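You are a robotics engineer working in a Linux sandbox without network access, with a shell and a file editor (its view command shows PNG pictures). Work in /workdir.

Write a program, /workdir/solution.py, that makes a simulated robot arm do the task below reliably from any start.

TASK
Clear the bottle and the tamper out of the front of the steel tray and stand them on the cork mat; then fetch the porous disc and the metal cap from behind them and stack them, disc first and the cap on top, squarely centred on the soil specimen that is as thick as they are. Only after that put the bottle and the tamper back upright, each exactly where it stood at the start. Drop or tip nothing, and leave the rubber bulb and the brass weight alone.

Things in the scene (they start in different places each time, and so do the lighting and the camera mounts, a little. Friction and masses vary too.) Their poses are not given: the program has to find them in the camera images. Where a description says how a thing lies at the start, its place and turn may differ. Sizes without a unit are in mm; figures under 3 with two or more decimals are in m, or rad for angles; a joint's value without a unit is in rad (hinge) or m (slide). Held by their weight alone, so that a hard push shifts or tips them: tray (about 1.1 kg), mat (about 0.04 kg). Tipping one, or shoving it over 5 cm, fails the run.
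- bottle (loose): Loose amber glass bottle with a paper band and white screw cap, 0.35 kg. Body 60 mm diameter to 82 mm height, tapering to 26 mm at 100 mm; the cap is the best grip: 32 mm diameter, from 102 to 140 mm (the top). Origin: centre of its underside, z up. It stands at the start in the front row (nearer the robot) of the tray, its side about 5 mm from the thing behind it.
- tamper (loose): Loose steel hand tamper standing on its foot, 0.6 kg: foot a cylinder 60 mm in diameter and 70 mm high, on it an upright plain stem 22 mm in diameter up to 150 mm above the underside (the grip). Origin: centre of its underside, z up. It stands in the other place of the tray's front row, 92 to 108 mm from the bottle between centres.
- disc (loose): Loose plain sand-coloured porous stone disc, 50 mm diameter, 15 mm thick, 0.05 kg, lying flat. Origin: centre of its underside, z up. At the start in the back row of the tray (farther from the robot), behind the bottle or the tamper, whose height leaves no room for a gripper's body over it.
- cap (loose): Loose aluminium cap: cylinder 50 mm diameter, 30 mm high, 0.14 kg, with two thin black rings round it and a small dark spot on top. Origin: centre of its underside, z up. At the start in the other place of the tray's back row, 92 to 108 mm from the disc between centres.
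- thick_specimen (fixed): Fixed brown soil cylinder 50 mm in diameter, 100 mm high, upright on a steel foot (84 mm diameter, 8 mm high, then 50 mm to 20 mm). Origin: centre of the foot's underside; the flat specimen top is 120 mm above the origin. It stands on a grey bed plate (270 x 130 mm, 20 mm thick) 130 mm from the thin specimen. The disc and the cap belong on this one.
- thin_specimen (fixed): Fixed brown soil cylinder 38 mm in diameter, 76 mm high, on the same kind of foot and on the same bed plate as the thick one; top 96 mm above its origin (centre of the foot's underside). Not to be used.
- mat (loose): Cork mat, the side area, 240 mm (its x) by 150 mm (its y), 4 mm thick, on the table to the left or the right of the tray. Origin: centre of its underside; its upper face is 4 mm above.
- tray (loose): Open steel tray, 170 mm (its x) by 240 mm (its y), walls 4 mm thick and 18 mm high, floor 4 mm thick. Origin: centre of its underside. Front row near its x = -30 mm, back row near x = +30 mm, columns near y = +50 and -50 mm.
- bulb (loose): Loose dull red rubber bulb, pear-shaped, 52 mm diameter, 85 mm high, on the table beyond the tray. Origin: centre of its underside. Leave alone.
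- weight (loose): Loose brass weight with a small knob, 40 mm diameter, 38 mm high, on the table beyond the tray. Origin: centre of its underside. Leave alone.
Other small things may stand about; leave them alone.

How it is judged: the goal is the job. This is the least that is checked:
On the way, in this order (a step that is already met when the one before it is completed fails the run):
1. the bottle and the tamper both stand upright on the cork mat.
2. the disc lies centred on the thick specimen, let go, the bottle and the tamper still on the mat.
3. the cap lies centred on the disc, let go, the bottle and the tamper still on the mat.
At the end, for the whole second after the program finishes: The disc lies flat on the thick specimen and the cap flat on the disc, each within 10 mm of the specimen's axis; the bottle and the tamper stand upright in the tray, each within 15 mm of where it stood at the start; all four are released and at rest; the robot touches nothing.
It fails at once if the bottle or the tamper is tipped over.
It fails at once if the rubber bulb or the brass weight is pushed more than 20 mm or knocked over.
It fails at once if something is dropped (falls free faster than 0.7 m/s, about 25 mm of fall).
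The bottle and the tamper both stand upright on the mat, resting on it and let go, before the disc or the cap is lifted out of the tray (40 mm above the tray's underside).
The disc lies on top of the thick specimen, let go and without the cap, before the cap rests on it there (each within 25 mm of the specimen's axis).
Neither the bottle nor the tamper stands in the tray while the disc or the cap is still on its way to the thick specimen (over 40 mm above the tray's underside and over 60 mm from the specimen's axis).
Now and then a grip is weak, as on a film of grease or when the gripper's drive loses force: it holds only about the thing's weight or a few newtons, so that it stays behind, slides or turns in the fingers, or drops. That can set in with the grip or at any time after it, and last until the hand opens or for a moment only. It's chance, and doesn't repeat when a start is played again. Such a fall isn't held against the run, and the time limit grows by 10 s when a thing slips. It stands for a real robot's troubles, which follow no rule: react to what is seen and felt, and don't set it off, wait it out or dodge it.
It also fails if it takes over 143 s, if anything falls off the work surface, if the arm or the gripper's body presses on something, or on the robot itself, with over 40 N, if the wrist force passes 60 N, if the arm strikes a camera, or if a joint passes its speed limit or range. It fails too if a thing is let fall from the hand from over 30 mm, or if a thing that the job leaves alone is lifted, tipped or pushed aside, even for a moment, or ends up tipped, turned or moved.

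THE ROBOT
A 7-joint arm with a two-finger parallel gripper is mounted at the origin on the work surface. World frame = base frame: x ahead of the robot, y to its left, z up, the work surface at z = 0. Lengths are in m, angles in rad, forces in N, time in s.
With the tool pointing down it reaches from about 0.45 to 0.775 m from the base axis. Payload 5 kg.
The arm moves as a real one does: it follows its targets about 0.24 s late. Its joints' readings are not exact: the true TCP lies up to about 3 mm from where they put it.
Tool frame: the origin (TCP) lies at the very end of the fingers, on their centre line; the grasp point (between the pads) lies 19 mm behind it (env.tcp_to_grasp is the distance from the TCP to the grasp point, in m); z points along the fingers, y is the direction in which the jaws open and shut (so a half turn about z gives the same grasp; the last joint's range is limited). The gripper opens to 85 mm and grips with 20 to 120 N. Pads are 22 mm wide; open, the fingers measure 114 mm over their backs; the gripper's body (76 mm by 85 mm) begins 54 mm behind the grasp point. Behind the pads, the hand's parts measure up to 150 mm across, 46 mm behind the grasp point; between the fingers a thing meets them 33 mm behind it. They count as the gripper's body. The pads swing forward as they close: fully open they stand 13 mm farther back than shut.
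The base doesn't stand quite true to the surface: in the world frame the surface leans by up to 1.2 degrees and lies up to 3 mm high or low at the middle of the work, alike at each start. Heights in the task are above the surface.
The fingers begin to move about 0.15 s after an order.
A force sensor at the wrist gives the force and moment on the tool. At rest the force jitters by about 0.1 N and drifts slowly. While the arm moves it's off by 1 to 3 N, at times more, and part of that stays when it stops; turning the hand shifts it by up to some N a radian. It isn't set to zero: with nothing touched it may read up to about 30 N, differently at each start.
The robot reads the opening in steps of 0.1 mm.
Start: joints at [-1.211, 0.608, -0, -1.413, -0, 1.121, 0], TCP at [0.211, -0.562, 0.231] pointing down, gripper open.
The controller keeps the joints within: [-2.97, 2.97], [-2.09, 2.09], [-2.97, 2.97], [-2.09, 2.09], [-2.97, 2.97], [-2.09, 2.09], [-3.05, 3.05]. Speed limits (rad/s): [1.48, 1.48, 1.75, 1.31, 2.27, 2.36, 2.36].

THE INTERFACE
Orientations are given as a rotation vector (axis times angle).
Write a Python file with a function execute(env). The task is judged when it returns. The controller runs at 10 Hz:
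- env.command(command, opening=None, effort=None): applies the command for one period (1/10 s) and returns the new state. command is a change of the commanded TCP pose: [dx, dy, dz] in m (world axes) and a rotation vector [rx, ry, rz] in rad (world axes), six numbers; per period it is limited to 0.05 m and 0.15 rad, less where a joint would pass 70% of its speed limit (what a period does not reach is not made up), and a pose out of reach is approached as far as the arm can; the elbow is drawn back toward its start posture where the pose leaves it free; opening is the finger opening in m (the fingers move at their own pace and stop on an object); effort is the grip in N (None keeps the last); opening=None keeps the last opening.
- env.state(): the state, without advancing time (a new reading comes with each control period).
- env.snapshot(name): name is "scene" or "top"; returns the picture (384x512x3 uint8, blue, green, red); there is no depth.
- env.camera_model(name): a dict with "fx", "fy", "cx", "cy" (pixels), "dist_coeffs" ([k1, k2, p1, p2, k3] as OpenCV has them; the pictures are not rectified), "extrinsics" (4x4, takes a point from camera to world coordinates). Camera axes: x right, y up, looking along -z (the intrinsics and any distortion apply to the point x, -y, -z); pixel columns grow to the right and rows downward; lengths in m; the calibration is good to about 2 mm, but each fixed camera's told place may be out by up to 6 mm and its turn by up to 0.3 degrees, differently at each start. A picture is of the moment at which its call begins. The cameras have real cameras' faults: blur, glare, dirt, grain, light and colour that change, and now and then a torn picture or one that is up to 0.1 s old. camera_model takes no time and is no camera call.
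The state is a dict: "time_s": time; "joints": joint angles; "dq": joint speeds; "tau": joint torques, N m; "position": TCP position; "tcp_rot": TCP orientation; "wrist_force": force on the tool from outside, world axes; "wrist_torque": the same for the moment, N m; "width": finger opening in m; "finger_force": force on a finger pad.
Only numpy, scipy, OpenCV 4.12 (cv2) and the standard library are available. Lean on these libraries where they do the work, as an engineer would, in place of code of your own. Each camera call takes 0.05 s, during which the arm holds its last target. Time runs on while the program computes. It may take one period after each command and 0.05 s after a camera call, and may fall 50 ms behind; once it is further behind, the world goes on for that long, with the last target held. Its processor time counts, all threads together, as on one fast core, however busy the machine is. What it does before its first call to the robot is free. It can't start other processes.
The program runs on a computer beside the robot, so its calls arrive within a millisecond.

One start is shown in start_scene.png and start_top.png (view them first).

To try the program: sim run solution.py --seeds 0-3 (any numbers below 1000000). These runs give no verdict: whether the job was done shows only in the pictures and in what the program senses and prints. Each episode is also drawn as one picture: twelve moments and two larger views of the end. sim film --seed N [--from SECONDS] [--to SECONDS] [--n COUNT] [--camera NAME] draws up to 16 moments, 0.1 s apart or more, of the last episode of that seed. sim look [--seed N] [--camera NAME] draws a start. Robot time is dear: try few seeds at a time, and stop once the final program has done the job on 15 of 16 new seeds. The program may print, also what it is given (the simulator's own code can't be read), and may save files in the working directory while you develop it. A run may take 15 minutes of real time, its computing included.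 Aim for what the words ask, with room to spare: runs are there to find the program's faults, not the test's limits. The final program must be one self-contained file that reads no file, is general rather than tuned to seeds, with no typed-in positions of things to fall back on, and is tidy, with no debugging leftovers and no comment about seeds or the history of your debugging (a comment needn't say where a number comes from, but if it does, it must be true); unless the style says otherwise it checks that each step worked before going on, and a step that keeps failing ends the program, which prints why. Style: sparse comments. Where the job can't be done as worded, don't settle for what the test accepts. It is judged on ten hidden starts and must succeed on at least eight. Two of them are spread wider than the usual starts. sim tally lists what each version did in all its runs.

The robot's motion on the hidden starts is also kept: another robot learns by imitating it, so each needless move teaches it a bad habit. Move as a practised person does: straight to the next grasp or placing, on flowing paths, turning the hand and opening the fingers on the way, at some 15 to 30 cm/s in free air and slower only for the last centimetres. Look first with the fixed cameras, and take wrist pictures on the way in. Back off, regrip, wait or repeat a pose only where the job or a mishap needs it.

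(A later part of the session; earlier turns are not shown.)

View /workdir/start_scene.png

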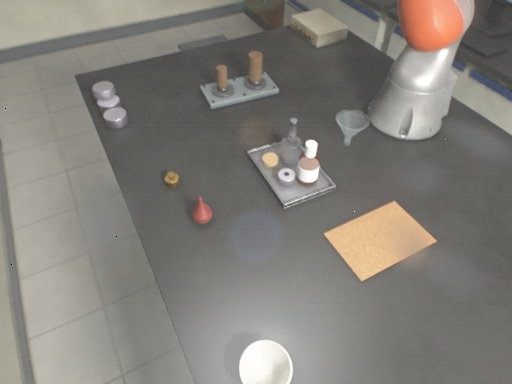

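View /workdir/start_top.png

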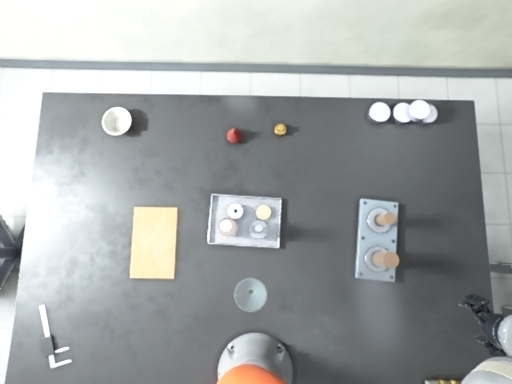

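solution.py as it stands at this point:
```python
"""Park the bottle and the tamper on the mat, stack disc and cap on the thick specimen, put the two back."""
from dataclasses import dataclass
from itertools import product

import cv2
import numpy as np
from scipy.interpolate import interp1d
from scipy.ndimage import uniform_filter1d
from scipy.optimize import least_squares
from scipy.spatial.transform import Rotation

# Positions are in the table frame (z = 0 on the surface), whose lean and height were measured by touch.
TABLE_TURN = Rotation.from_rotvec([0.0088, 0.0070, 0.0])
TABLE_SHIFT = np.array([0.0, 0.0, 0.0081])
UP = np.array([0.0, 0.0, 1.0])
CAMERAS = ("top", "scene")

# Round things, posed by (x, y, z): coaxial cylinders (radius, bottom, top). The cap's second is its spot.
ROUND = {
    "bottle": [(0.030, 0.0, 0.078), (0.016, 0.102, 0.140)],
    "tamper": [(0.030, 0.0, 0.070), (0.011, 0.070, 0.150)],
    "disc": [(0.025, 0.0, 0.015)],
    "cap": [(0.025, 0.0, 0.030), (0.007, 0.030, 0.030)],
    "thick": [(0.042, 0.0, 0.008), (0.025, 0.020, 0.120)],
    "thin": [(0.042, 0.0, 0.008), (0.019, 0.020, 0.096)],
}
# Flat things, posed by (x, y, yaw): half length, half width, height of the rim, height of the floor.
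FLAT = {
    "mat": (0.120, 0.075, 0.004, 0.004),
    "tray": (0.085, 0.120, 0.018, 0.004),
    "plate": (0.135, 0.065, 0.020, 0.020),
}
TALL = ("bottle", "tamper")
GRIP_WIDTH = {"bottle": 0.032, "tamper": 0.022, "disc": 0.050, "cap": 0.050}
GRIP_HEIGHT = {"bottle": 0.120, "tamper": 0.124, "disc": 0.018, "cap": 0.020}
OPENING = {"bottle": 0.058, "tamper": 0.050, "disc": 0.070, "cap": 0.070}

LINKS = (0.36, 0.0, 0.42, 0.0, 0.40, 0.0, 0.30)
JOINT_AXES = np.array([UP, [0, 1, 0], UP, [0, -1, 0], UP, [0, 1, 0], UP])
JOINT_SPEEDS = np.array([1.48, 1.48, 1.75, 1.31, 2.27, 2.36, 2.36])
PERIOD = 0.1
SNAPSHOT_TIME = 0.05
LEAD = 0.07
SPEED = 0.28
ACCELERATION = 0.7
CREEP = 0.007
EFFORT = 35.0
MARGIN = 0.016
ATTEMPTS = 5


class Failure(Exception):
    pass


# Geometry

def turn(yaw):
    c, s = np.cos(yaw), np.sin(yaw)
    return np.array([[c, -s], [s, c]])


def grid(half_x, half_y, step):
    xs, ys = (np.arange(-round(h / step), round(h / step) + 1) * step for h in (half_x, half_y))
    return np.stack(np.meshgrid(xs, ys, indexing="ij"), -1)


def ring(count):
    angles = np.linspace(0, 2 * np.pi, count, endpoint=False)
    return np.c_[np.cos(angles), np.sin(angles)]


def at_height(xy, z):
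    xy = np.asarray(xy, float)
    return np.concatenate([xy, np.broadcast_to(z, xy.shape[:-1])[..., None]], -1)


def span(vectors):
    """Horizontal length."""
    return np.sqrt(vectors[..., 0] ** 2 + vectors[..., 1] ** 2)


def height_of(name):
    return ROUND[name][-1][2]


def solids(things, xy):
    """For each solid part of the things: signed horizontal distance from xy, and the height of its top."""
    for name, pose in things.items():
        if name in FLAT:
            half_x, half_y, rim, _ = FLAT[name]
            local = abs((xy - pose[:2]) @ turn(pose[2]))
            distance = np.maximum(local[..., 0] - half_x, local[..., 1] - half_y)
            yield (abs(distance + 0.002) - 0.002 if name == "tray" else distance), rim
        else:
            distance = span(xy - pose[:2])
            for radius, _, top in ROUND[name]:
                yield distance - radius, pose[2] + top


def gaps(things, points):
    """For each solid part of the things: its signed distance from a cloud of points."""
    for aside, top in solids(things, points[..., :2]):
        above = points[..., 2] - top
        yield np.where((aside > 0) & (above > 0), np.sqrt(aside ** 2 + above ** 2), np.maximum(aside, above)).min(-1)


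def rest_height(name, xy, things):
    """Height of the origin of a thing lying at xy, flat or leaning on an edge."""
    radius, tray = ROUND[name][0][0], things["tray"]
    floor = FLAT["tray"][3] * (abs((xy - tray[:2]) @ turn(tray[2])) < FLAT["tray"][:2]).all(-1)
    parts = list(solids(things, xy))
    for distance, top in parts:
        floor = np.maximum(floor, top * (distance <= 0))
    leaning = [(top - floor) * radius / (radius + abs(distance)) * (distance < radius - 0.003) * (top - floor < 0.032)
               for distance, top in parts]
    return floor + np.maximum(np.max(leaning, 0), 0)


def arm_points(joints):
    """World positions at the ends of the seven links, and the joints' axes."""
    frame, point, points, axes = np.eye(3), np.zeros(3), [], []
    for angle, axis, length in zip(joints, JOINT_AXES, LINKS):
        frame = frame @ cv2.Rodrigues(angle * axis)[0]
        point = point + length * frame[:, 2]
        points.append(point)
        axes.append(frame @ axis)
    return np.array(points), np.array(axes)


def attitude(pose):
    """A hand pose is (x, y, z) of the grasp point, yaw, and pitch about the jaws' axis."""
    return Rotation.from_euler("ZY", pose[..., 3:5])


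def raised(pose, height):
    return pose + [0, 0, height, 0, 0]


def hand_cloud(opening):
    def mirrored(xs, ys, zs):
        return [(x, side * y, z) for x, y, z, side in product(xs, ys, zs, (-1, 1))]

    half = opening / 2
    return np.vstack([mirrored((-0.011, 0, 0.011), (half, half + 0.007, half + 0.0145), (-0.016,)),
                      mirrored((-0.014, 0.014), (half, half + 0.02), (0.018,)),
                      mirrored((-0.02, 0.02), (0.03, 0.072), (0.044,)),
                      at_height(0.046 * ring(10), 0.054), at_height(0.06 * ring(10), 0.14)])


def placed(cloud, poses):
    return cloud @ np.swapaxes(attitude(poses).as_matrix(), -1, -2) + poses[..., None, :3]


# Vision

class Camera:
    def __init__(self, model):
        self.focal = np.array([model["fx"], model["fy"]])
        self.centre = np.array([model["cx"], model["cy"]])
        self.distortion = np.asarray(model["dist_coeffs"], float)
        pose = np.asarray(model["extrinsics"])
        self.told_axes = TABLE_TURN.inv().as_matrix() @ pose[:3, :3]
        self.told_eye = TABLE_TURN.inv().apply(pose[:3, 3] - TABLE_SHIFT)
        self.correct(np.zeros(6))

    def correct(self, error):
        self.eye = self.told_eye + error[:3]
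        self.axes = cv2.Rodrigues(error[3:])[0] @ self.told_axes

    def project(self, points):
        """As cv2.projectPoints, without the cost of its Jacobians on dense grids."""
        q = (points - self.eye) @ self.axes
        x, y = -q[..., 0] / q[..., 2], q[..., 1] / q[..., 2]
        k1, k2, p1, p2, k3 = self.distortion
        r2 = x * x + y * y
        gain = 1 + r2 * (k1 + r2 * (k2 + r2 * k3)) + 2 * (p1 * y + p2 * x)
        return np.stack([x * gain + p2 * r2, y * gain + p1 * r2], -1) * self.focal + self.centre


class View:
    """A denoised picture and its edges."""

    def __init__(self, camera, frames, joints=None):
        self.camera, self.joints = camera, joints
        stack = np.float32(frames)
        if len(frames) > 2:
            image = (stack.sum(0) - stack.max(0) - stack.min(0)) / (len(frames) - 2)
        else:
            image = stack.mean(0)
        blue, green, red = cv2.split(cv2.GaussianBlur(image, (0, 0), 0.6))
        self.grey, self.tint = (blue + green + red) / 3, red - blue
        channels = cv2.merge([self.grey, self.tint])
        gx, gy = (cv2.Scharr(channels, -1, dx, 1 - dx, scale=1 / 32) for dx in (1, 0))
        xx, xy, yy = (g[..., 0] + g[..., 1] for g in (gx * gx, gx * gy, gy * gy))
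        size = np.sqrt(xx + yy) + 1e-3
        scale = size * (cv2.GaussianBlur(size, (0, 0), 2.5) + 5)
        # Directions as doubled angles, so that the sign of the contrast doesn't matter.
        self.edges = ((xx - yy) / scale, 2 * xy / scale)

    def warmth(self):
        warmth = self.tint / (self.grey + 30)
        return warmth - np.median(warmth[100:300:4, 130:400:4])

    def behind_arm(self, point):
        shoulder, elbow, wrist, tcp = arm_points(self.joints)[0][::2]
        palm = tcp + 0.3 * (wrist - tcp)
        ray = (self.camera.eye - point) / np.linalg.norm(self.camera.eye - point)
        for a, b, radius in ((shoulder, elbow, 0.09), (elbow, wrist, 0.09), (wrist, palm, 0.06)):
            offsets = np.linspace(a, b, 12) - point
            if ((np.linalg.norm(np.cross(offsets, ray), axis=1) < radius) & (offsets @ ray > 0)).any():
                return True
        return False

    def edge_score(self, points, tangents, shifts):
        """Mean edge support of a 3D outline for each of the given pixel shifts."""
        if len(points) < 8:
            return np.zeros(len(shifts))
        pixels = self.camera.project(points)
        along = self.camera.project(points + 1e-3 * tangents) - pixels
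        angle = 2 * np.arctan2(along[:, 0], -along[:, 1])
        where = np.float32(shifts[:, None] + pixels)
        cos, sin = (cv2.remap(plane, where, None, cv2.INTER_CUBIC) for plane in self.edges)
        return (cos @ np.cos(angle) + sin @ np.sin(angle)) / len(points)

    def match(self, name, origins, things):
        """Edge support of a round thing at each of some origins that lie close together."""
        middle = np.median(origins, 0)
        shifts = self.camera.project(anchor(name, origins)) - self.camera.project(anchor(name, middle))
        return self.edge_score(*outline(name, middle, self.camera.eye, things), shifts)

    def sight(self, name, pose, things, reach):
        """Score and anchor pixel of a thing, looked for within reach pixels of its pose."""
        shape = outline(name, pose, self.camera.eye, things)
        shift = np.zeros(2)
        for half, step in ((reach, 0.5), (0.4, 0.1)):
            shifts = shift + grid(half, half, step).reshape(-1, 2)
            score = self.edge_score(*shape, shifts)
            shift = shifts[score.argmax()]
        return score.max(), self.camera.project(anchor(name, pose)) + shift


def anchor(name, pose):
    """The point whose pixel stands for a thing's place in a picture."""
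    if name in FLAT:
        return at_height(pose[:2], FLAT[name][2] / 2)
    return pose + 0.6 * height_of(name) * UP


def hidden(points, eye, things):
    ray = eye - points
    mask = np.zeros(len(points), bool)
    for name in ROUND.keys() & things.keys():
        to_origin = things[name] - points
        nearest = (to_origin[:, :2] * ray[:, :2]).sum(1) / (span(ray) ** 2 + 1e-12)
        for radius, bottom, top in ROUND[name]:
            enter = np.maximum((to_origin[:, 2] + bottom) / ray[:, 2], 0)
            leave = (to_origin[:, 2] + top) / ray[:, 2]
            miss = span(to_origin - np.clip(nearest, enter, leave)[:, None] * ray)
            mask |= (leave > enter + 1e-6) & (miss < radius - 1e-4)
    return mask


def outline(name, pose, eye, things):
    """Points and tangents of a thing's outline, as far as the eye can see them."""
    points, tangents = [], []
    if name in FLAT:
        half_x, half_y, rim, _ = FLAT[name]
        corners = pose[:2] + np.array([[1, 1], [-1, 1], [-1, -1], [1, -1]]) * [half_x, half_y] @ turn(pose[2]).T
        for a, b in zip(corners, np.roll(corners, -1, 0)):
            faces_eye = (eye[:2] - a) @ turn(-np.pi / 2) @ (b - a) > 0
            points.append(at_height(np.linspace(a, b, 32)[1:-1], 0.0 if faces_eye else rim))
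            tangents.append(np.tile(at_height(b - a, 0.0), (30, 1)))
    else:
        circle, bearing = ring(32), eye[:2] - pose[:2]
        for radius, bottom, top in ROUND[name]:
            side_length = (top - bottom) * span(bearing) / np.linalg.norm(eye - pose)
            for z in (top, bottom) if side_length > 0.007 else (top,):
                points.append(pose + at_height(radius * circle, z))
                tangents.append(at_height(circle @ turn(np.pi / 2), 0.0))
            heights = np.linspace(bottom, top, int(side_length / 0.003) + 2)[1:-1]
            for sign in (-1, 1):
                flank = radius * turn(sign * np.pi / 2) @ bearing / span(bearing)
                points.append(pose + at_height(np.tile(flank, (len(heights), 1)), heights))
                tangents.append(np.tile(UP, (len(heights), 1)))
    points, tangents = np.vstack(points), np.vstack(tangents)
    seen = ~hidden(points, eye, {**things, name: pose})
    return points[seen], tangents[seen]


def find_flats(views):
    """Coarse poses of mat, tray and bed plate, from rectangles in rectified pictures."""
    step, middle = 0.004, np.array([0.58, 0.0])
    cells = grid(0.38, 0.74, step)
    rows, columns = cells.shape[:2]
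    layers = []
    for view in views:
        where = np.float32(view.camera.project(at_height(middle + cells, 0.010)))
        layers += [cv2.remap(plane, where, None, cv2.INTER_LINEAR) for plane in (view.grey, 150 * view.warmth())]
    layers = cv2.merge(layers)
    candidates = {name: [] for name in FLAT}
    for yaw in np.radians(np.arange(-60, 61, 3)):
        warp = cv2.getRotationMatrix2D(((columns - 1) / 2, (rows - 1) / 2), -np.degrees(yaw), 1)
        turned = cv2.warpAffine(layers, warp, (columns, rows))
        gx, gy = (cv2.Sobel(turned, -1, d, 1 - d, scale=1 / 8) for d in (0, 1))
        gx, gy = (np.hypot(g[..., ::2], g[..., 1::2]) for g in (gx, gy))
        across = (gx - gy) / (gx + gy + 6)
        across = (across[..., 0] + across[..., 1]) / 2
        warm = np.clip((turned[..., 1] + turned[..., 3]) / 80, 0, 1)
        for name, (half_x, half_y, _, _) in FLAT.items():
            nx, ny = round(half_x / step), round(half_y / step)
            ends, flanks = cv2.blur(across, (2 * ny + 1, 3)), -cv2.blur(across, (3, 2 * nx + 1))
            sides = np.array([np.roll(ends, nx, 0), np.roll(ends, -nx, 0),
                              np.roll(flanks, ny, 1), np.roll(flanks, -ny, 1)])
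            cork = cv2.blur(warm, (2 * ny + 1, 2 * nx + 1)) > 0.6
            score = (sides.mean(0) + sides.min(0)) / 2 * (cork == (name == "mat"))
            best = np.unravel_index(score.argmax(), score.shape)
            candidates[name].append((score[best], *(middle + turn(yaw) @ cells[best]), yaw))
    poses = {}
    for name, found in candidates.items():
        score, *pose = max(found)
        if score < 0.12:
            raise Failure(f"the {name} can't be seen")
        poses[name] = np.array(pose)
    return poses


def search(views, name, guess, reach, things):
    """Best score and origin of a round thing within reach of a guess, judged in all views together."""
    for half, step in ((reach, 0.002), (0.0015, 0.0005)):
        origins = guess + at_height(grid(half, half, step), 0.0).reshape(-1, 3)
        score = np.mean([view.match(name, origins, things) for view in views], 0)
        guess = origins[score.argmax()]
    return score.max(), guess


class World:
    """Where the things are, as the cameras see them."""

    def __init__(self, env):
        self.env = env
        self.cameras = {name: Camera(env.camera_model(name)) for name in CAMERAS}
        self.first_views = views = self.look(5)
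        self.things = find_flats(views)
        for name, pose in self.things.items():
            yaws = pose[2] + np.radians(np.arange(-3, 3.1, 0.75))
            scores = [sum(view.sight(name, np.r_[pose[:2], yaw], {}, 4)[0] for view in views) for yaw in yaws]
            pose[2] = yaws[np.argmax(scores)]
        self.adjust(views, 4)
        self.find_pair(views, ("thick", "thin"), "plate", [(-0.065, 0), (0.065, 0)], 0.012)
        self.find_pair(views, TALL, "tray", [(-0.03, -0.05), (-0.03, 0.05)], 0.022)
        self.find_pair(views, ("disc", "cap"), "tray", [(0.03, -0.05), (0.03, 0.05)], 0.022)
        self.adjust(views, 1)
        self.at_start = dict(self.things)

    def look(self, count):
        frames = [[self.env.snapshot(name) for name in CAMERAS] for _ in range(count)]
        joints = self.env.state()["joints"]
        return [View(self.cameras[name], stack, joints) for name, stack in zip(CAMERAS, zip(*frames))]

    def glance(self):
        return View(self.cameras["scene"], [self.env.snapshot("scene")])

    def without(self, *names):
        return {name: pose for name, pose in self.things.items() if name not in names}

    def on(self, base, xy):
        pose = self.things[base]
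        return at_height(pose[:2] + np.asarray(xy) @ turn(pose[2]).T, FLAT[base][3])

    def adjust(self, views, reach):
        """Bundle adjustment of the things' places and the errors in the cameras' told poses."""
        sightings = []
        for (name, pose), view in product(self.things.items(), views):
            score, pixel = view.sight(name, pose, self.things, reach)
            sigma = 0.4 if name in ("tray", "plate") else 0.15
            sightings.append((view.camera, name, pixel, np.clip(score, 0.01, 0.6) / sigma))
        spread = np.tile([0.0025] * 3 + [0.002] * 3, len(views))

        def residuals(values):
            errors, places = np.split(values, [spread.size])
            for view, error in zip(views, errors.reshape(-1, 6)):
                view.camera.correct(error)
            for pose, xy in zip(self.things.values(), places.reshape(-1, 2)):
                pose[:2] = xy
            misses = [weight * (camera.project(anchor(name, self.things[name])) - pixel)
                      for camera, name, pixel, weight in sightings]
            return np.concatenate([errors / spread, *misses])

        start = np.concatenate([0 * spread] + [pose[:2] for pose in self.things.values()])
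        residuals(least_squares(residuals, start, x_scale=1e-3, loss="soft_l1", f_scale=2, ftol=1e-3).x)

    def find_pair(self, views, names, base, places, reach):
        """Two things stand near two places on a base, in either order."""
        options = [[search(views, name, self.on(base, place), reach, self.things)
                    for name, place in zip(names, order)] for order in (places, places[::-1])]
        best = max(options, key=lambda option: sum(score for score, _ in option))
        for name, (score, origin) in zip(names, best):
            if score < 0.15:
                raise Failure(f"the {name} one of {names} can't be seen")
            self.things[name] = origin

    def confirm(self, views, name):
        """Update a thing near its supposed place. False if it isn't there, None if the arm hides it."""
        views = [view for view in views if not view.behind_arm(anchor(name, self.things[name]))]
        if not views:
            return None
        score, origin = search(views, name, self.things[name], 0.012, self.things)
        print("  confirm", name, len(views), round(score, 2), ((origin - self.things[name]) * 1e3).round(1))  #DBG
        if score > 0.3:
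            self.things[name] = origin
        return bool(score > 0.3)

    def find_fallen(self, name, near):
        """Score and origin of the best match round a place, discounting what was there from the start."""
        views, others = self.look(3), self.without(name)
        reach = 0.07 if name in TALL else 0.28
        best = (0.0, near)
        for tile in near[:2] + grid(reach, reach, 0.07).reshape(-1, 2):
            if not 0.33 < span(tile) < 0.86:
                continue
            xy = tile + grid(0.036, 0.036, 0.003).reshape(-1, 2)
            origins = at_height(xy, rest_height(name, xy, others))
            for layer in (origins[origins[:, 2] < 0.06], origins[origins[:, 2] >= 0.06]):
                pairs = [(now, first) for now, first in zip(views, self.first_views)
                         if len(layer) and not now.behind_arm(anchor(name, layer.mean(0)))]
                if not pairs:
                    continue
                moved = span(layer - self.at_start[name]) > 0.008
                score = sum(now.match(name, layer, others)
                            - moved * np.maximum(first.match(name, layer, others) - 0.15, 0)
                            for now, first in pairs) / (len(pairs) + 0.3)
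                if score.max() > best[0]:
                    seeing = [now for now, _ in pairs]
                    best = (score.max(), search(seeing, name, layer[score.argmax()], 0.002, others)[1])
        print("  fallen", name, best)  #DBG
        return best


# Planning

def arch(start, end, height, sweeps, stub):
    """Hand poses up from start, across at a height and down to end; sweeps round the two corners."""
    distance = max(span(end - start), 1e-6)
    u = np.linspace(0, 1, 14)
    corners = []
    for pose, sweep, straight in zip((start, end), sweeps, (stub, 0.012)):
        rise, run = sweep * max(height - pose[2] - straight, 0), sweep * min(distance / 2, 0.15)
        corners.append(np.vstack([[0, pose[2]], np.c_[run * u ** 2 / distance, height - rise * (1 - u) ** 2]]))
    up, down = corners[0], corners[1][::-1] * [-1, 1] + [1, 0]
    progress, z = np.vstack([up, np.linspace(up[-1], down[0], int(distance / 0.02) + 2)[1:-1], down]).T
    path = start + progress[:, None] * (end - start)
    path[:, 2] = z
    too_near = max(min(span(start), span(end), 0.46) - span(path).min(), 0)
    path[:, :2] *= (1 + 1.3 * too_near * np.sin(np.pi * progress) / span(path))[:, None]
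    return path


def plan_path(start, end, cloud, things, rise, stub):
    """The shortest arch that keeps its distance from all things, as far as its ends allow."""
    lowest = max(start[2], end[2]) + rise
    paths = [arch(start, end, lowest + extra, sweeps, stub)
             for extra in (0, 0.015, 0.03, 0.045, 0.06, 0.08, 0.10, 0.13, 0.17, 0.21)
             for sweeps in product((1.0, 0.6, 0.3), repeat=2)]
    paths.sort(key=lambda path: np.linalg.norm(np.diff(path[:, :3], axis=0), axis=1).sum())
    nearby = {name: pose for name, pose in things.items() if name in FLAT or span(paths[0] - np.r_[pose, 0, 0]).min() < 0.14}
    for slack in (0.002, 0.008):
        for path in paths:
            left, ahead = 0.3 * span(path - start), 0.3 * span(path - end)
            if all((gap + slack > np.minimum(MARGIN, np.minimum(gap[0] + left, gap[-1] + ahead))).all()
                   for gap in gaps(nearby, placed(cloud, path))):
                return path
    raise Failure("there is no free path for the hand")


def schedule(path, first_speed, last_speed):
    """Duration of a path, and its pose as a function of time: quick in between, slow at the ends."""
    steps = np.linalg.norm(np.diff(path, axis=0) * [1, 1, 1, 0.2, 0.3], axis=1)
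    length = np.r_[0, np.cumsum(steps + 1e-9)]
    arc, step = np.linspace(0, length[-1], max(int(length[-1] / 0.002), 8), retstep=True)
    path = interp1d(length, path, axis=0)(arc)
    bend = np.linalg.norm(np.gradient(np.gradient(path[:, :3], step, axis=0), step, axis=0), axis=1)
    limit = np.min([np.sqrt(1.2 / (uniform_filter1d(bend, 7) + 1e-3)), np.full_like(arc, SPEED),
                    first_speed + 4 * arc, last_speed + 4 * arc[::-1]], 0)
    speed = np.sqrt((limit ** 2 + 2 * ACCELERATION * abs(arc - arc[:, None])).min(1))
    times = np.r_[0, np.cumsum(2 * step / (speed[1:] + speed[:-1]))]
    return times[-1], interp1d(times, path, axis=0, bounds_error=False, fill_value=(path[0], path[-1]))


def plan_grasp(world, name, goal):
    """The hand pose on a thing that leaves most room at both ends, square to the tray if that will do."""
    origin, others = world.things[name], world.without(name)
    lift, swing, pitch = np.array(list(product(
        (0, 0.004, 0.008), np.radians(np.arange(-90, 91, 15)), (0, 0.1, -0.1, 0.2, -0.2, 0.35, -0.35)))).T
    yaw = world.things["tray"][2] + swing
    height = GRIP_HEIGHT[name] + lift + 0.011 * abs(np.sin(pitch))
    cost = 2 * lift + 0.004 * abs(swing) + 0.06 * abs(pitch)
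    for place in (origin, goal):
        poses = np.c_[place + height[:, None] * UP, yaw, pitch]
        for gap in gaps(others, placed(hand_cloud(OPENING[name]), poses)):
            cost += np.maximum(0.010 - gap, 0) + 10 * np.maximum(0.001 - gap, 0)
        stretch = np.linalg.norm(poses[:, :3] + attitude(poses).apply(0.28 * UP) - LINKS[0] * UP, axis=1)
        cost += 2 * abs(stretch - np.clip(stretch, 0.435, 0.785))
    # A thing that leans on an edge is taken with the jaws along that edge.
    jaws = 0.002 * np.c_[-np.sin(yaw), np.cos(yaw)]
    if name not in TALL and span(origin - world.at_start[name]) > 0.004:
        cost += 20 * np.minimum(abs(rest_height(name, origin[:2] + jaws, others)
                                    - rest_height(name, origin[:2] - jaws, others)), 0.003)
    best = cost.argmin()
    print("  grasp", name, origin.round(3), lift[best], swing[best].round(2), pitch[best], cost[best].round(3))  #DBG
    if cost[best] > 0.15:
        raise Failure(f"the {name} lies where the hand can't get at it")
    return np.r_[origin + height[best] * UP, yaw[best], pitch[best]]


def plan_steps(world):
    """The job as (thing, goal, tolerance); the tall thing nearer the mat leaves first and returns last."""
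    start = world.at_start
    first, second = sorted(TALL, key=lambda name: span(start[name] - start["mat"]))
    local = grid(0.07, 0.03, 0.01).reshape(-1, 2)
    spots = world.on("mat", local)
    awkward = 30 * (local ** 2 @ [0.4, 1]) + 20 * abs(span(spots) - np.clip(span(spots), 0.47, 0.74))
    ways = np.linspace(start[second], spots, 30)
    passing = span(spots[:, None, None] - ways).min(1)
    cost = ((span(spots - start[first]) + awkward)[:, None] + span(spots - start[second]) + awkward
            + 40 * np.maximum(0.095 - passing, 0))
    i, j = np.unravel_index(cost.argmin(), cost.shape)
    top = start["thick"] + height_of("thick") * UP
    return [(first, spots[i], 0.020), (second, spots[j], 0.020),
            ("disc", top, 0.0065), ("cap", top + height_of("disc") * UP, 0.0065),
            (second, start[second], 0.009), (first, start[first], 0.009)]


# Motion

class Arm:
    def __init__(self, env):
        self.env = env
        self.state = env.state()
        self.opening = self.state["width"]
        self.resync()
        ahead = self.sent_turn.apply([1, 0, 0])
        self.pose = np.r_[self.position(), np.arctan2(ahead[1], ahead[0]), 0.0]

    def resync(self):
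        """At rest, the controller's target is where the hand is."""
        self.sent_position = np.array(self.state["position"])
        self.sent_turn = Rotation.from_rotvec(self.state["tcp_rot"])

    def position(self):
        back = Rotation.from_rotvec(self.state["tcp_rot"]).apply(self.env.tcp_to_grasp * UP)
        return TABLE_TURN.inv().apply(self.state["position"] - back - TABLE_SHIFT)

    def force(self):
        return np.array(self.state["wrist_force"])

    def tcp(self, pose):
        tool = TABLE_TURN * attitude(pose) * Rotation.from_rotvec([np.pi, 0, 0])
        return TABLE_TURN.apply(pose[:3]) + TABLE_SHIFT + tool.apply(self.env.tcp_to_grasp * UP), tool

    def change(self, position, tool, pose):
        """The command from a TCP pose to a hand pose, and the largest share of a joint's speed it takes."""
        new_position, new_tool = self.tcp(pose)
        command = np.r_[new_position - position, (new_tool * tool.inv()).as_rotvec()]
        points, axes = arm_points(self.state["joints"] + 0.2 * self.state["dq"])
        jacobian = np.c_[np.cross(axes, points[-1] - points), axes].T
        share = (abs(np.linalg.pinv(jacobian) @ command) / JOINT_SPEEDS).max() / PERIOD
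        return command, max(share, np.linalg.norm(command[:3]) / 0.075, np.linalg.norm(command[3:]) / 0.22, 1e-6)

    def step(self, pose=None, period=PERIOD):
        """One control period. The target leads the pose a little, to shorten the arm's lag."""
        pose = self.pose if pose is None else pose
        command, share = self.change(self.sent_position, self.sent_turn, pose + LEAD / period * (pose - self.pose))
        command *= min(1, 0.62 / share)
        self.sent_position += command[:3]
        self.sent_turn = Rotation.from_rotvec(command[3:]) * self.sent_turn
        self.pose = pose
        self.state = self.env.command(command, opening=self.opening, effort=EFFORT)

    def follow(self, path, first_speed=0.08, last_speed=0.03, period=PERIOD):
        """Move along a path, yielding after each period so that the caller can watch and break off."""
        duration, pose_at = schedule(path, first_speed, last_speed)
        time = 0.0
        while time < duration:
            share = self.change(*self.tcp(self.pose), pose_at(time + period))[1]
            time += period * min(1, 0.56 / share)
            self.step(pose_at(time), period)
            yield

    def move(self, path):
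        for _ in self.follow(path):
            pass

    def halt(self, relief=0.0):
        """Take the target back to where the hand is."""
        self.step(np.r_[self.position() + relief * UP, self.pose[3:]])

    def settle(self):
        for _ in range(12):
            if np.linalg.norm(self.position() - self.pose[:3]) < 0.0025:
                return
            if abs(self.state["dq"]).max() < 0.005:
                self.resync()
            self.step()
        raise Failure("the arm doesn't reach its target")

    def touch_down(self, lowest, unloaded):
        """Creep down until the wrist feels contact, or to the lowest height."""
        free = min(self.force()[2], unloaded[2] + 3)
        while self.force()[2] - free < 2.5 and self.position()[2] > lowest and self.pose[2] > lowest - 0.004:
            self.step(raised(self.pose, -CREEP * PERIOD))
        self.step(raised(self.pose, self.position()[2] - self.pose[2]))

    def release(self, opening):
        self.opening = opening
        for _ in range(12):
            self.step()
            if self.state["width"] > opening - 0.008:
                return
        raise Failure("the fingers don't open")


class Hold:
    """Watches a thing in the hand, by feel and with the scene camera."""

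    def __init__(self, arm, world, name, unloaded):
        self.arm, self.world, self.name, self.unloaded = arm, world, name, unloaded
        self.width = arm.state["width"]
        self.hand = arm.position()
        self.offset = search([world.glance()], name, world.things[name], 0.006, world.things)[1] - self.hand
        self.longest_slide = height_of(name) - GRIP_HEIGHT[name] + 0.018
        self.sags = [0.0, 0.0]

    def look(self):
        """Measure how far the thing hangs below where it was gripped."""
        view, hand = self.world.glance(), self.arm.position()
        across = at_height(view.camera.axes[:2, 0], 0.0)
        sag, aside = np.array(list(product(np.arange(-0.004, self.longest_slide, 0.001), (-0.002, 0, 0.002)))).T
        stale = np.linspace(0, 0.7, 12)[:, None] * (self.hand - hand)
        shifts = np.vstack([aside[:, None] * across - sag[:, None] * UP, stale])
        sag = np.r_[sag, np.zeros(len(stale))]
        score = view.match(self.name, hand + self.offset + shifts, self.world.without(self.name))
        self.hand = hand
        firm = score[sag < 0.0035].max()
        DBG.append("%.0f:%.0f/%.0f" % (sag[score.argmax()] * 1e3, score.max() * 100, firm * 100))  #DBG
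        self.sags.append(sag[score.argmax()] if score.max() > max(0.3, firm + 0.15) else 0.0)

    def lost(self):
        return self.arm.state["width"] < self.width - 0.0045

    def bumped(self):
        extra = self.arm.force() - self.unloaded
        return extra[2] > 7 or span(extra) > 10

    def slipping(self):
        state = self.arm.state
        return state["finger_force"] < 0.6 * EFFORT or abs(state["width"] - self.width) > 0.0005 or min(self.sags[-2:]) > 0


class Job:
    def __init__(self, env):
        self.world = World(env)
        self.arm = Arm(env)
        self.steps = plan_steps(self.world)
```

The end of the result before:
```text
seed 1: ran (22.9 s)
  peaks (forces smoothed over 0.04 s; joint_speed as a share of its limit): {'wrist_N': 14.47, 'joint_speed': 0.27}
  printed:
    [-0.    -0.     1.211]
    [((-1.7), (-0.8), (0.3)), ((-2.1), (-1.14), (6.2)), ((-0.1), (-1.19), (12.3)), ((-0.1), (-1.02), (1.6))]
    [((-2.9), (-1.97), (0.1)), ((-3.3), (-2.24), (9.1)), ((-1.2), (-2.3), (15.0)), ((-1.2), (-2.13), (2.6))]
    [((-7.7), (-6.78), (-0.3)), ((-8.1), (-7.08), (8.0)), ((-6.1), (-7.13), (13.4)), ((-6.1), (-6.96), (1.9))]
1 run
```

```bash
cd /workdir; python3 - <<'E'
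s=open('solution.py').read()
s=s[:s.index("class Job:")]
def rep(a,b):
    global s
    assert a in s,a
    s=s.replace(a,b)
rep('OPENING = {"bottle": 0.058, "tamper": 0.050, "disc": 0.070, "cap": 0.070}','WEIGHT = {"bottle": 3.4, "tamper": 5.9, "disc": 0.5, "cap": 1.4}')
rep("EFFORT = 35.0\n","HOVER = 0.003\nOPENING = 0.070\nEFFORT = 35.0\n")
rep("OPENING[name]","OPENING")
rep('''    pass


# Geometry''','''    pass


@dataclass(eq=False)
class Step:
    name: str
    goal: np.ndarray
    tolerance: float
    attempts: int = 0


# Geometry''')
rep('"""The job as (thing, goal, tolerance); the tall','"""The tall')
rep('''    return [(first, spots[i], 0.020), (second, spots[j], 0.020),
            ("disc", top, 0.0065), ("cap", top + height_of("disc") * UP, 0.0065),
            (second, start[second], 0.009), (first, start[first], 0.009)]''','''    return [Step(first, spots[i], 0.015), Step(second, spots[j], 0.015),
            Step("disc", top, 0.006), Step("cap", top + height_of("disc") * UP, 0.006),
            Step(second, start[second], 0.008), Step(first, start[first], 0.008)]''')
a=s.index("    def touch_down"); b=s.index("class Hold")
s=s[:a]+'''    def await_grip(self):
        for _ in range(8):
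            before = self.state["width"]
            self.step()
            if abs(self.state["width"] - before) < 0.0003:
                break
        return self.state["width"] > self.opening + 0.004

    def release(self):
        free = min(self.state["width"] + 0.012, OPENING - 0.002)
        self.opening = OPENING
        for _ in range(20):
            self.step()
            if self.state["width"] > free:
                return
        raise Failure("the fingers don't open")


'''+s[b:]
rep("        self.sags = [0.0, 0.0]\n","        self.sag = 0.0\n        self.seen_sagging = 0\n")
rep("        self.sags.append(sag[score.argmax()] if score.max() > max(0.3, firm + 0.15) else 0.0)\n",
"""        self.sag = sag[score.argmax()] if score.max() > 0.3 else self.longest_slide
        self.seen_sagging = self.seen_sagging + 1 if score.max() > max(0.3, firm + 0.15) else 0
""")
rep('''        return state["finger_force"] < 0.6 * EFFORT or abs(state["width"] - self.width) > 0.0005 or min(self.sags[-2:]) > 0
''','''        return state["finger_force"] < 0.6 * EFFORT or abs(state["width"] - self.width) > 5e-4 or self.seen_sagging > 1

    def touch_down(self, level, slipped):
        """Lower the thing until the wrist feels it land; level is the hand's height if it hasn't slid."""
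        arm = self.arm
        free = min(arm.force()[2], self.unloaded[2] + 2 - 0.8 * WEIGHT[self.name])
        while arm.force()[2] < free + 2.5 and arm.pose[2] > level - 0.003 and not self.lost():
            speed, period = CREEP, PERIOD
            if slipped and arm.pose[2] > level + 0.008:
                self.look()
                speed = np.clip(2 * (arm.pose[2] - level - self.sag - 0.004), CREEP, 0.05)
                period += SNAPSHOT_TIME
            arm.step(raised(arm.pose, -speed * period), period)
        print("  down %.1f f %.1f" % ((arm.position()[2] - level) * 1e3, arm.force()[2] - free))  #DBG
        arm.step(raised(arm.pose, arm.position()[2] - arm.pose[2]))
''')
rep("        self.at_start = dict(self.things)\n","""        self.at_start = dict(self.things)
        self.least_score = {name: min(0.6 * search(views, name, self.things[name], 0, self.things)[0], 0.35)
                            for name in GRIP_WIDTH}
""")
rep("""        if score > 0.3:
            self.things[name] = origin
        return bool(score > 0.3)
""","""        if score < self.least_score[name]:
            return False
        self.things[name] = origin
        return True
""")
rep("""    nearby = {name: pose for name, pose in things.items() if name in FLAT or span(paths[0] - np.r_[pose, 0, 0]).min() < 0.14}""",
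"""    nearby = {name: pose for name, pose in things.items() if name in FLAT or span(paths[0][:, :3] - pose).min() < 0.14}""")
rep("def plan_steps",'''def plan_refuge(world, name, goal, hand):
    """The nearest level place on its way where a slipping thing can be set down."""
    origin, others = world.things[name], world.without(name)
    places = [origin]
    if name in TALL:
        xy = np.linspace(origin[:2], goal[:2], 60)
        level = np.min([abs(distance) for distance, _ in solids(others, xy)], 0) > ROUND[name][0][0] + 0.008
        places += list(at_height(xy, rest_height(name, xy, others))[level])
    nearest = min(places, key=lambda place: span(place - hand))
    return nearest if span(nearest - hand) < span(goal - hand) - 0.06 else goal


def plan_steps''')
s+='''class Job:
    def __init__(self, env):
        self.world = survey(env)
        self.arm = Arm(env)
        self.todo = plan_steps(self.world)
        self.unchecked = {}
        self.let_go = {}
        self.disturbed = set()

    def run(self):
        while self.todo:
            step = self.todo[0]
            step.attempts += 1
            if step.attempts > ATTEMPTS:
                raise Failure(f"the {step.name} isn't in its place after {ATTEMPTS} attempts")
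            hold = self.pick(step)
            if hold:
                self.place(step, hold)
            if not self.todo:
                self.withdraw()
                self.repair(self.review())

    def done(self, step):
        miss = self.world.things[step.name] - step.goal
        return span(miss) < step.tolerance and abs(miss[2]) < 0.005

    def go(self, pose, last_speed=0.03):
        """Move the open hand; False if it ran into something."""
        arm = self.arm
        path = plan_path(arm.pose, pose, hand_cloud(OPENING), self.world.things, 0.0, 0.012)
        usual = arm.force()
        for _ in arm.follow(path, last_speed=last_speed):
            if np.linalg.norm(arm.force() - usual) > 9:
                arm.halt(0.006)
                return False
            usual += 0.3 * (arm.force() - usual)
        arm.settle()
        return True

    def withdraw(self):
        arm = self.arm
        arm.move(np.array([arm.pose, raised(arm.pose, np.clip(0.24 - arm.pose[2], 0.02, 0.08))]))

    def pick(self, step):
        arm, name = self.arm, step.name
        if not self.go(plan_grasp(self.world, name, step.goal), CREEP if name in self.disturbed else 0.03):
            print(f"The hand touched something on its way to the {name}.")
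            self.find_again(name, self.world.things[name])
            return None
        unloaded = arm.force()
        # Shutting no further than this keeps the fingertips off the floor if the thing isn't there.
        arm.opening = GRIP_WIDTH[name] - 0.008
        arm.step()
        self.unchecked.pop(name, None)
        faults = self.review()
        if faults:
            arm.release()
            self.repair(faults)
        elif arm.await_grip():
            print("%.1f" % arm.state["time_s"], name, arm.state["width"], round(arm.state["finger_force"]), (arm.force() - unloaded).round())  #DBG
            return Hold(arm, self.world, name, unloaded)
        else:
            print(f"The fingers missed the {name}.")
            self.find_again(name, self.world.things[name])
        return None

    def place(self, step, hold):
        arm, world, name = self.arm, self.world, step.name
        # The jaws centre the thing between the pads, but along the pads it stays where it stood.
        along, jaws = at_height(turn(arm.pose[3]).T, 0.0)
        offset = arm.pose[:3] - world.things[name]
        offset = (offset @ along) * along + offset[2] * UP
        radius = ROUND[name][0][0]
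        cloud = np.vstack([hand_cloud(GRIP_WIDTH[name]),
                           attitude(arm.pose).inv().apply(at_height(radius * ring(20), 0.0) - offset)])

        def carry(place, hover, rise, first_speed):
            end = np.r_[place + offset + hover * UP, arm.pose[3:]]
            path = plan_path(arm.pose, end, cloud, world.without(name), rise, 0.024)
            return arm.follow(path, first_speed, CREEP, PERIOD + SNAPSHOT_TIME)

        place, slipped = step.goal, False
        for _ in carry(place, HOVER, 0.04, 0.03):
            if not (hold.bumped() or hold.slipping()):
                hold.look()
            slipped = hold.bumped() or hold.slipping()
            if slipped:
                break
        print("  ", *DBG); DBG.clear()  #DBG
        if slipped and not hold.lost():
            print(f"The {name} is slipping; setting it down.")
            print(arm.state["time_s"], arm.state["width"], arm.state["finger_force"], arm.force() - hold.unloaded, arm.pose)  #DBG
            if hold.bumped():
                arm.halt(0.003)
            place = plan_refuge(world, name, step.goal, arm.pose[:3] + 0.15 * arm.velocity)
            hover = np.clip((arm.pose[:3] - offset - place)[2], HOVER, hold.longest_slide + HOVER)
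            for _ in carry(place, hover, 0.0, max(span(arm.velocity), 0.03)):
                if hold.bumped() or hold.lost():
                    arm.halt(0.003)
                    break
                hold.look()
        if not hold.lost():
            hold.touch_down(place[2] + offset[2], slipped)
        if DBG: print("  ", *DBG); DBG.clear()  #DBG
        if hold.lost():
            print(f"The {name} slipped out of the fingers.")
            print(arm.state["time_s"], arm.pose)  #DBG
            near = arm.position()
            arm.brake()
            self.find_again(name, near)
        else:
            world.things[name] = at_height((arm.pose[:3] - offset)[:2], place[2])
            arm.release()
            if not slipped:
                self.let_go[name] = (world.things[name] - arm.bias, jaws)
            elif not self.done(step):
                world.confirm(world.look(1), name)
        if self.done(step):
            self.unchecked[name] = self.todo.pop(0)
            if name == "cap":
                self.unchecked.pop("disc", None)

    def review(self):
        """Check the earlier placings that are in view; returns the faulty ones as (step, still seen)."""
        faults = []
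        views = self.world.look(2) if self.unchecked else []
        for name, step in list(self.unchecked.items()):
            seen = self.world.confirm(views, name)
            if seen is None:
                continue
            del self.unchecked[name]
            let_go = self.let_go.pop(name, None)
            if seen and let_go:
                self.arm.learn_bias(self.world.things[name] - let_go[0], let_go[1])
            if not (seen and self.done(step)):
                faults.append((step, seen))
        return faults

    def repair(self, faults):
        for step, seen in reversed(faults):
            if not seen:
                self.find_again(step.name, step.goal)
            if not self.done(step):
                print(f"The {step.name} isn't where it was put; placing it again.")
                self.todo.insert(0, step)

    def find_again(self, name, near):
        """Look for a thing that got away, swinging the arm out of the cameras' way if need be."""
        arm, world = self.arm, self.world
        self.disturbed.add(name)
        arm.release()
        self.withdraw()
        score, origin = world.find_fallen(name, near)
        for swing, enough in ((-0.6, 1.6), (0.6, 1.0)):
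            if score > enough * world.least_score[name]:
                break
            if not self.go(np.r_[0.56 * turn(swing) @ near[:2] / span(near), 0.26, arm.pose[3], 0.0]):
                raise Failure("the hand ran into something")
            score, origin = world.find_fallen(name, near)
        if score < world.least_score[name]:
            raise Failure(f"the {name} can't be found standing within reach")
        world.things[name] = origin


def survey(env):
    for _ in range(2):
        try:
            return World(env)
        except Failure as reason:
            print(f"Looking again: {reason}.")
    return World(env)


def execute(env):
    cv2.setNumThreads(1)
    try:
        Job(env).run()
        print("Done.")
    except Failure as reason:
        print(f"Stopped: {reason}.")
DBG = []  #DBG
'''
rep('''        self.resync()
        ahead''','''        self.bias, self.bias_samples = np.zeros(3), 0
        self.velocity = np.zeros(3)
        self.resync()
        ahead''')
rep('''    def position(self):''','''    def learn_bias(self, difference, direction):
        """Learn, along one direction, how far the cameras see the hand from where the joints put it."""
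        self.bias_samples += 1
        shift = (difference - self.bias) @ direction * direction / min(self.bias_samples, 2)
        self.bias = self.bias + shift
        self.pose = self.pose + np.r_[shift, 0, 0]

    def position(self):''')
rep("- back - TABLE_SHIFT)","- back - TABLE_SHIFT) + self.bias")
rep("TABLE_TURN.apply(pose[:3]) +","TABLE_TURN.apply(pose[:3] - self.bias) +")
rep("        self.pose = pose\n","        self.velocity, self.pose = (pose - self.pose)[:3] / period, pose\n")
rep('''    def halt(self, relief=0.0):
        """Take the target back to where the hand is."""''','''    def brake(self):
        while span(self.velocity) > 0.05:
            self.step(self.pose + np.r_[0.45 * PERIOD * self.velocity[:2], 0, 0, 0])

    def halt(self, relief):
        """Take the target back to just above where the hand is."""''')
open('src.py','w').write(s)
E
cat > mk.sh <<'E'
grep -v '#DBG' src.py > solution.py; cat src.py wrap.py > dev.py
E
sh mk.sh; sim run dev.py --seeds 2-3
```

```text
seed 2: stopped at 42.65 s: the program stopped with an error, or used up its computing time (42.65 s, 0.45 s of it while the program computed)
  peaks (forces smoothed over 0.04 s; joint_speed as a share of its limit): {'wrist_N': 33.72, 'joint_speed': 0.43}
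  printed:
    Traceback (most recent call last):
      File "/workdir/dev.py", line 912, in execute
        finally: pickle.dump(dict(log=log,pics=pics,cam={n:env.camera_model(n) for n in('top','scene')}),open('logs/%s.pkl'%tag,'wb'))
                 ~~~~~~~~~~~^^^^^^^^^^^^^^^^^^^^^^^^^^^^^^^^^^^^^^^^^^^^^^^^^^^^^^^^^^^^^^^^^^^^^^^^^^^^^^^^^^^^^^^^^^^^^^^^^^^^^^^^^^
    OSError: [Errno 27] File too large
    log 57381
      grasp tamper [0.585 0.036 0.004] 0.0 0.0 0.0 0.0
    5.2 tamper 0.021112 36 [ 0. -1.  2.]
       2:83/83 0:83/83 0:80/80 0:79/79 1:82/82 0:76/76 0:67/67 1:72/72 2:73/73 1:76/76 2:73/73 1:71/71 1:73/73 1:75/75 1:77/77
      down 0.4 f 9.8
      grasp bottle [ 0.569 -0.064  0.004] 0.0 0.0 0.0 0.0
      confirm tamper 2 0.94 [-1.   3.5  0. ]
    11.3 bottle 0.030992 34 [-0. -0.  4.]
       3:44/44 3:41/41 3:47/47 1:52/52 0:44/44 0:53/53 0:54/54 3:49/49 3:54/54 4:66/65 3:65/65 0:57/57 2:53/53 2:57/57 3:60/60 1:58/58 2:59/59
      down 0.1 f 15.5
      grasp disc [ 0.629 -0.069  0.004] 0.0 0.0 0.0 0.0
      confirm bottle 2 1.03 [-0.5  1.5  0. ]
    18.1 disc 0.048568 35 [-1. -1.  9.]
       0:47/47 0:36/36 0:40/40 -1:39/39 0:27/27 2:33/33 2:23/23 3:37/37 14:38/38 0:43/43 0:66/66 2:67/67 2:64/64 1:67/67 2:71/71 3:70/70
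      down -0.1 f 4.9
      grasp cap [0.643 0.023 0.004] 0.0 0.0 0.0 0.0
      confirm disc 1 1.25 [0.  0.5 0. ]
    24.3 cap 0.048776 35 [-2. -0.  9.]
       1:51/51 1:46/46 0:49/49 1:57/57 1:56/56 4:55/54 5:37/35 3:51/51 0:42/42 5:45/42 5:49/47 4:43/41 3:42/42 2:35/35 1:31/31 27:36/34 2:33/33 24:24/20
      down -0.4 f 26.0
      grasp bottle [0.532 0.3   0.004] 0.0 0.0 0.0 0.0
      confirm cap 2 0.99 [ 1. -1.  0.]
    31.8 bottle 0.030992 34 [-0. -1.  5.]
       2:52/52 6:57/55 6:56/56 5:59/59 5:66/66 8:63/57 6:66/64 6:61/58 5:52/50 7:53/52 6:48/47 4:49/48 3:51/51 4:52/51 5:50/50 6:51/47 4:46/46
      down 0.0 f 14.4
      grasp tamper [0.631 0.292 0.004] 0.0 0.0 0.0 0.0
      confirm bottle 2 0.89 [1.  0.5 0. ]
    38.4 tamper 0.021112 35 [-1. -0.  3.]
       0:78/78 0:74/74 -1:69/69 -1:70/70 -1:73/73 0:69/69 0:74/74 0:74/74 -1:69/69 -1:83/83 -1:79/79 0:78/78 0:78/78 0:79/79 0:79/79
      down -0.2 f 13.2
      confirm tamper 1 1.19 [1.  0.5 0. ]
    Done.
seed 3: stopped at 42.59 s: the program stopped with an error, or used up its computing time (42.59 s, 0.44 s of it while the program computed)
  peaks (forces smoothed over 0.04 s; joint_speed as a share of its limit): {'wrist_N': 31.1, 'joint_speed': 0.4}
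  printed:
    Traceback (most recent call last):
      File "/workdir/dev.py", line 912, in execute
        finally: pickle.dump(dict(log=log,pics=pics,cam={n:env.camera_model(n) for n in('top','scene')}),open('logs/%s.pkl'%tag,'wb'))
                 ~~~~~~~~~~~^^^^^^^^^^^^^^^^^^^^^^^^^^^^^^^^^^^^^^^^^^^^^^^^^^^^^^^^^^^^^^^^^^^^^^^^^^^^^^^^^^^^^^^^^^^^^^^^^^^^^^^^^^
    OSError: [Errno 27] File too large
    log 60949
      grasp bottle [0.488 0.026 0.004] 0.0 0.0 0.0 0.0
    5.0 bottle 0.030992 34 [-1.  0.  6.]
       0:61/61 -1:63/63 -3:67/67 -4:66/66 -3:60/60 -2:57/57 -1:54/54 -1:53/53 0:49/49 0:54/54 0:59/59 0:57/57 1:57/57 0:55/55 0:58/58
      down 0.2 f 23.9
      grasp tamper [ 0.493 -0.067  0.004] 0.0 0.0 0.0 0.0
      confirm bottle 2 0.9 [-1.   0.5  0. ]
    11.3 tamper 0.021112 34 [-1.  0.  5.]
       0:32/32 -3:27/27 -1:29/29 -2:40/40 -2:32/32 -2:28/28 -3:35/35 -3:43/43 0:36/36 -2:45/45 -2:59/59 -2:52/52 -2:62/62 -3:58/58 -3:59/59 -2:63/63 -3:64/64
      down 0.5 f 10.8
      grasp disc [0.547 0.027 0.004] 0.0 0.0 0.0 0.0
      confirm tamper 2 0.94 [-2.5 -0.5  0. ]
    17.6 disc 0.048568 34 [-2. -1. 11.]
       0:58/58 0:58/58 0:60/60 0:57/57 2:51/51 4:47/46 3:56/56 0:26/26 14:48/42 1:33/33 0:39/39 0:57/57 0:53/53 0:56/56 0:68/68 -1:72/72 0:66/66 -1:68/68 0:66/66
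      down 0.4 f 16.9
      grasp cap [ 0.553 -0.066  0.004] 0.0 0.0 0.0 0.0
      confirm disc 2 1.11 [ 0.  -2.5  0. ]
    24.1 cap 0.048776 34 [-3.  1. 11.]
       0:38/38 0:37/37 1:31/31 1:39/39 1:52/52 1:32/32 0:29/29 1:46/46 1:36/36 1:24/24 0:26/26 -1:28/28 -2:32/32 27:43/22 24:46/21
    The cap is slipping; setting it down.
    26.3917 0.048776 36.351027488708496 [ 0.44808088 -0.77637732 -1.57245251] [ 0.56940256 -0.3137744   0.18069808  0.03926991  0.        ]
      down 0.5 f 2.8
       23:41/34
      grasp tamper [0.536 0.286 0.004] 0.0 0.0 0.0 0.0
      confirm cap 2 1.06 [ 0.5 -2.   0. ]
    31.7 tamper 0.021112 36 [-0. -2.  3.]
       1:67/67 0:60/60 1:58/58 0:52/52 0:53/53 2:62/62 1:49/49 0:40/40 1:36/36 0:39/39 2:21/21 0:26/26 -2:38/38 0:32/32 0:36/36 -4:27/27 -4:29/29
      down -0.2 f 11.9
      grasp bottle [0.438 0.287 0.004] 0.0 0.0 0.0 0.0
      confirm tamper 2 0.54 [2.  0.5 0. ]
    38.3 bottle 0.030992 34 [-0. -1.  4.]
       0:55/55 5:52/52 0:54/54 0:55/55 0:55/55 5:58/58 4:59/58 3:57/57 5:59/57 0:61/61 0:65/65 1:60/60 2:62/62 2:62/62 1:63/63
      down -0.0 f 15.0
      confirm bottle 1 0.99 [ 0. -1.  0.]
    Done.
seed 2 drawn, picture: /workdir/pics/film_31_2.png
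seed 3 drawn, picture: /workdir/pics/film_31_3.png
2 run
```

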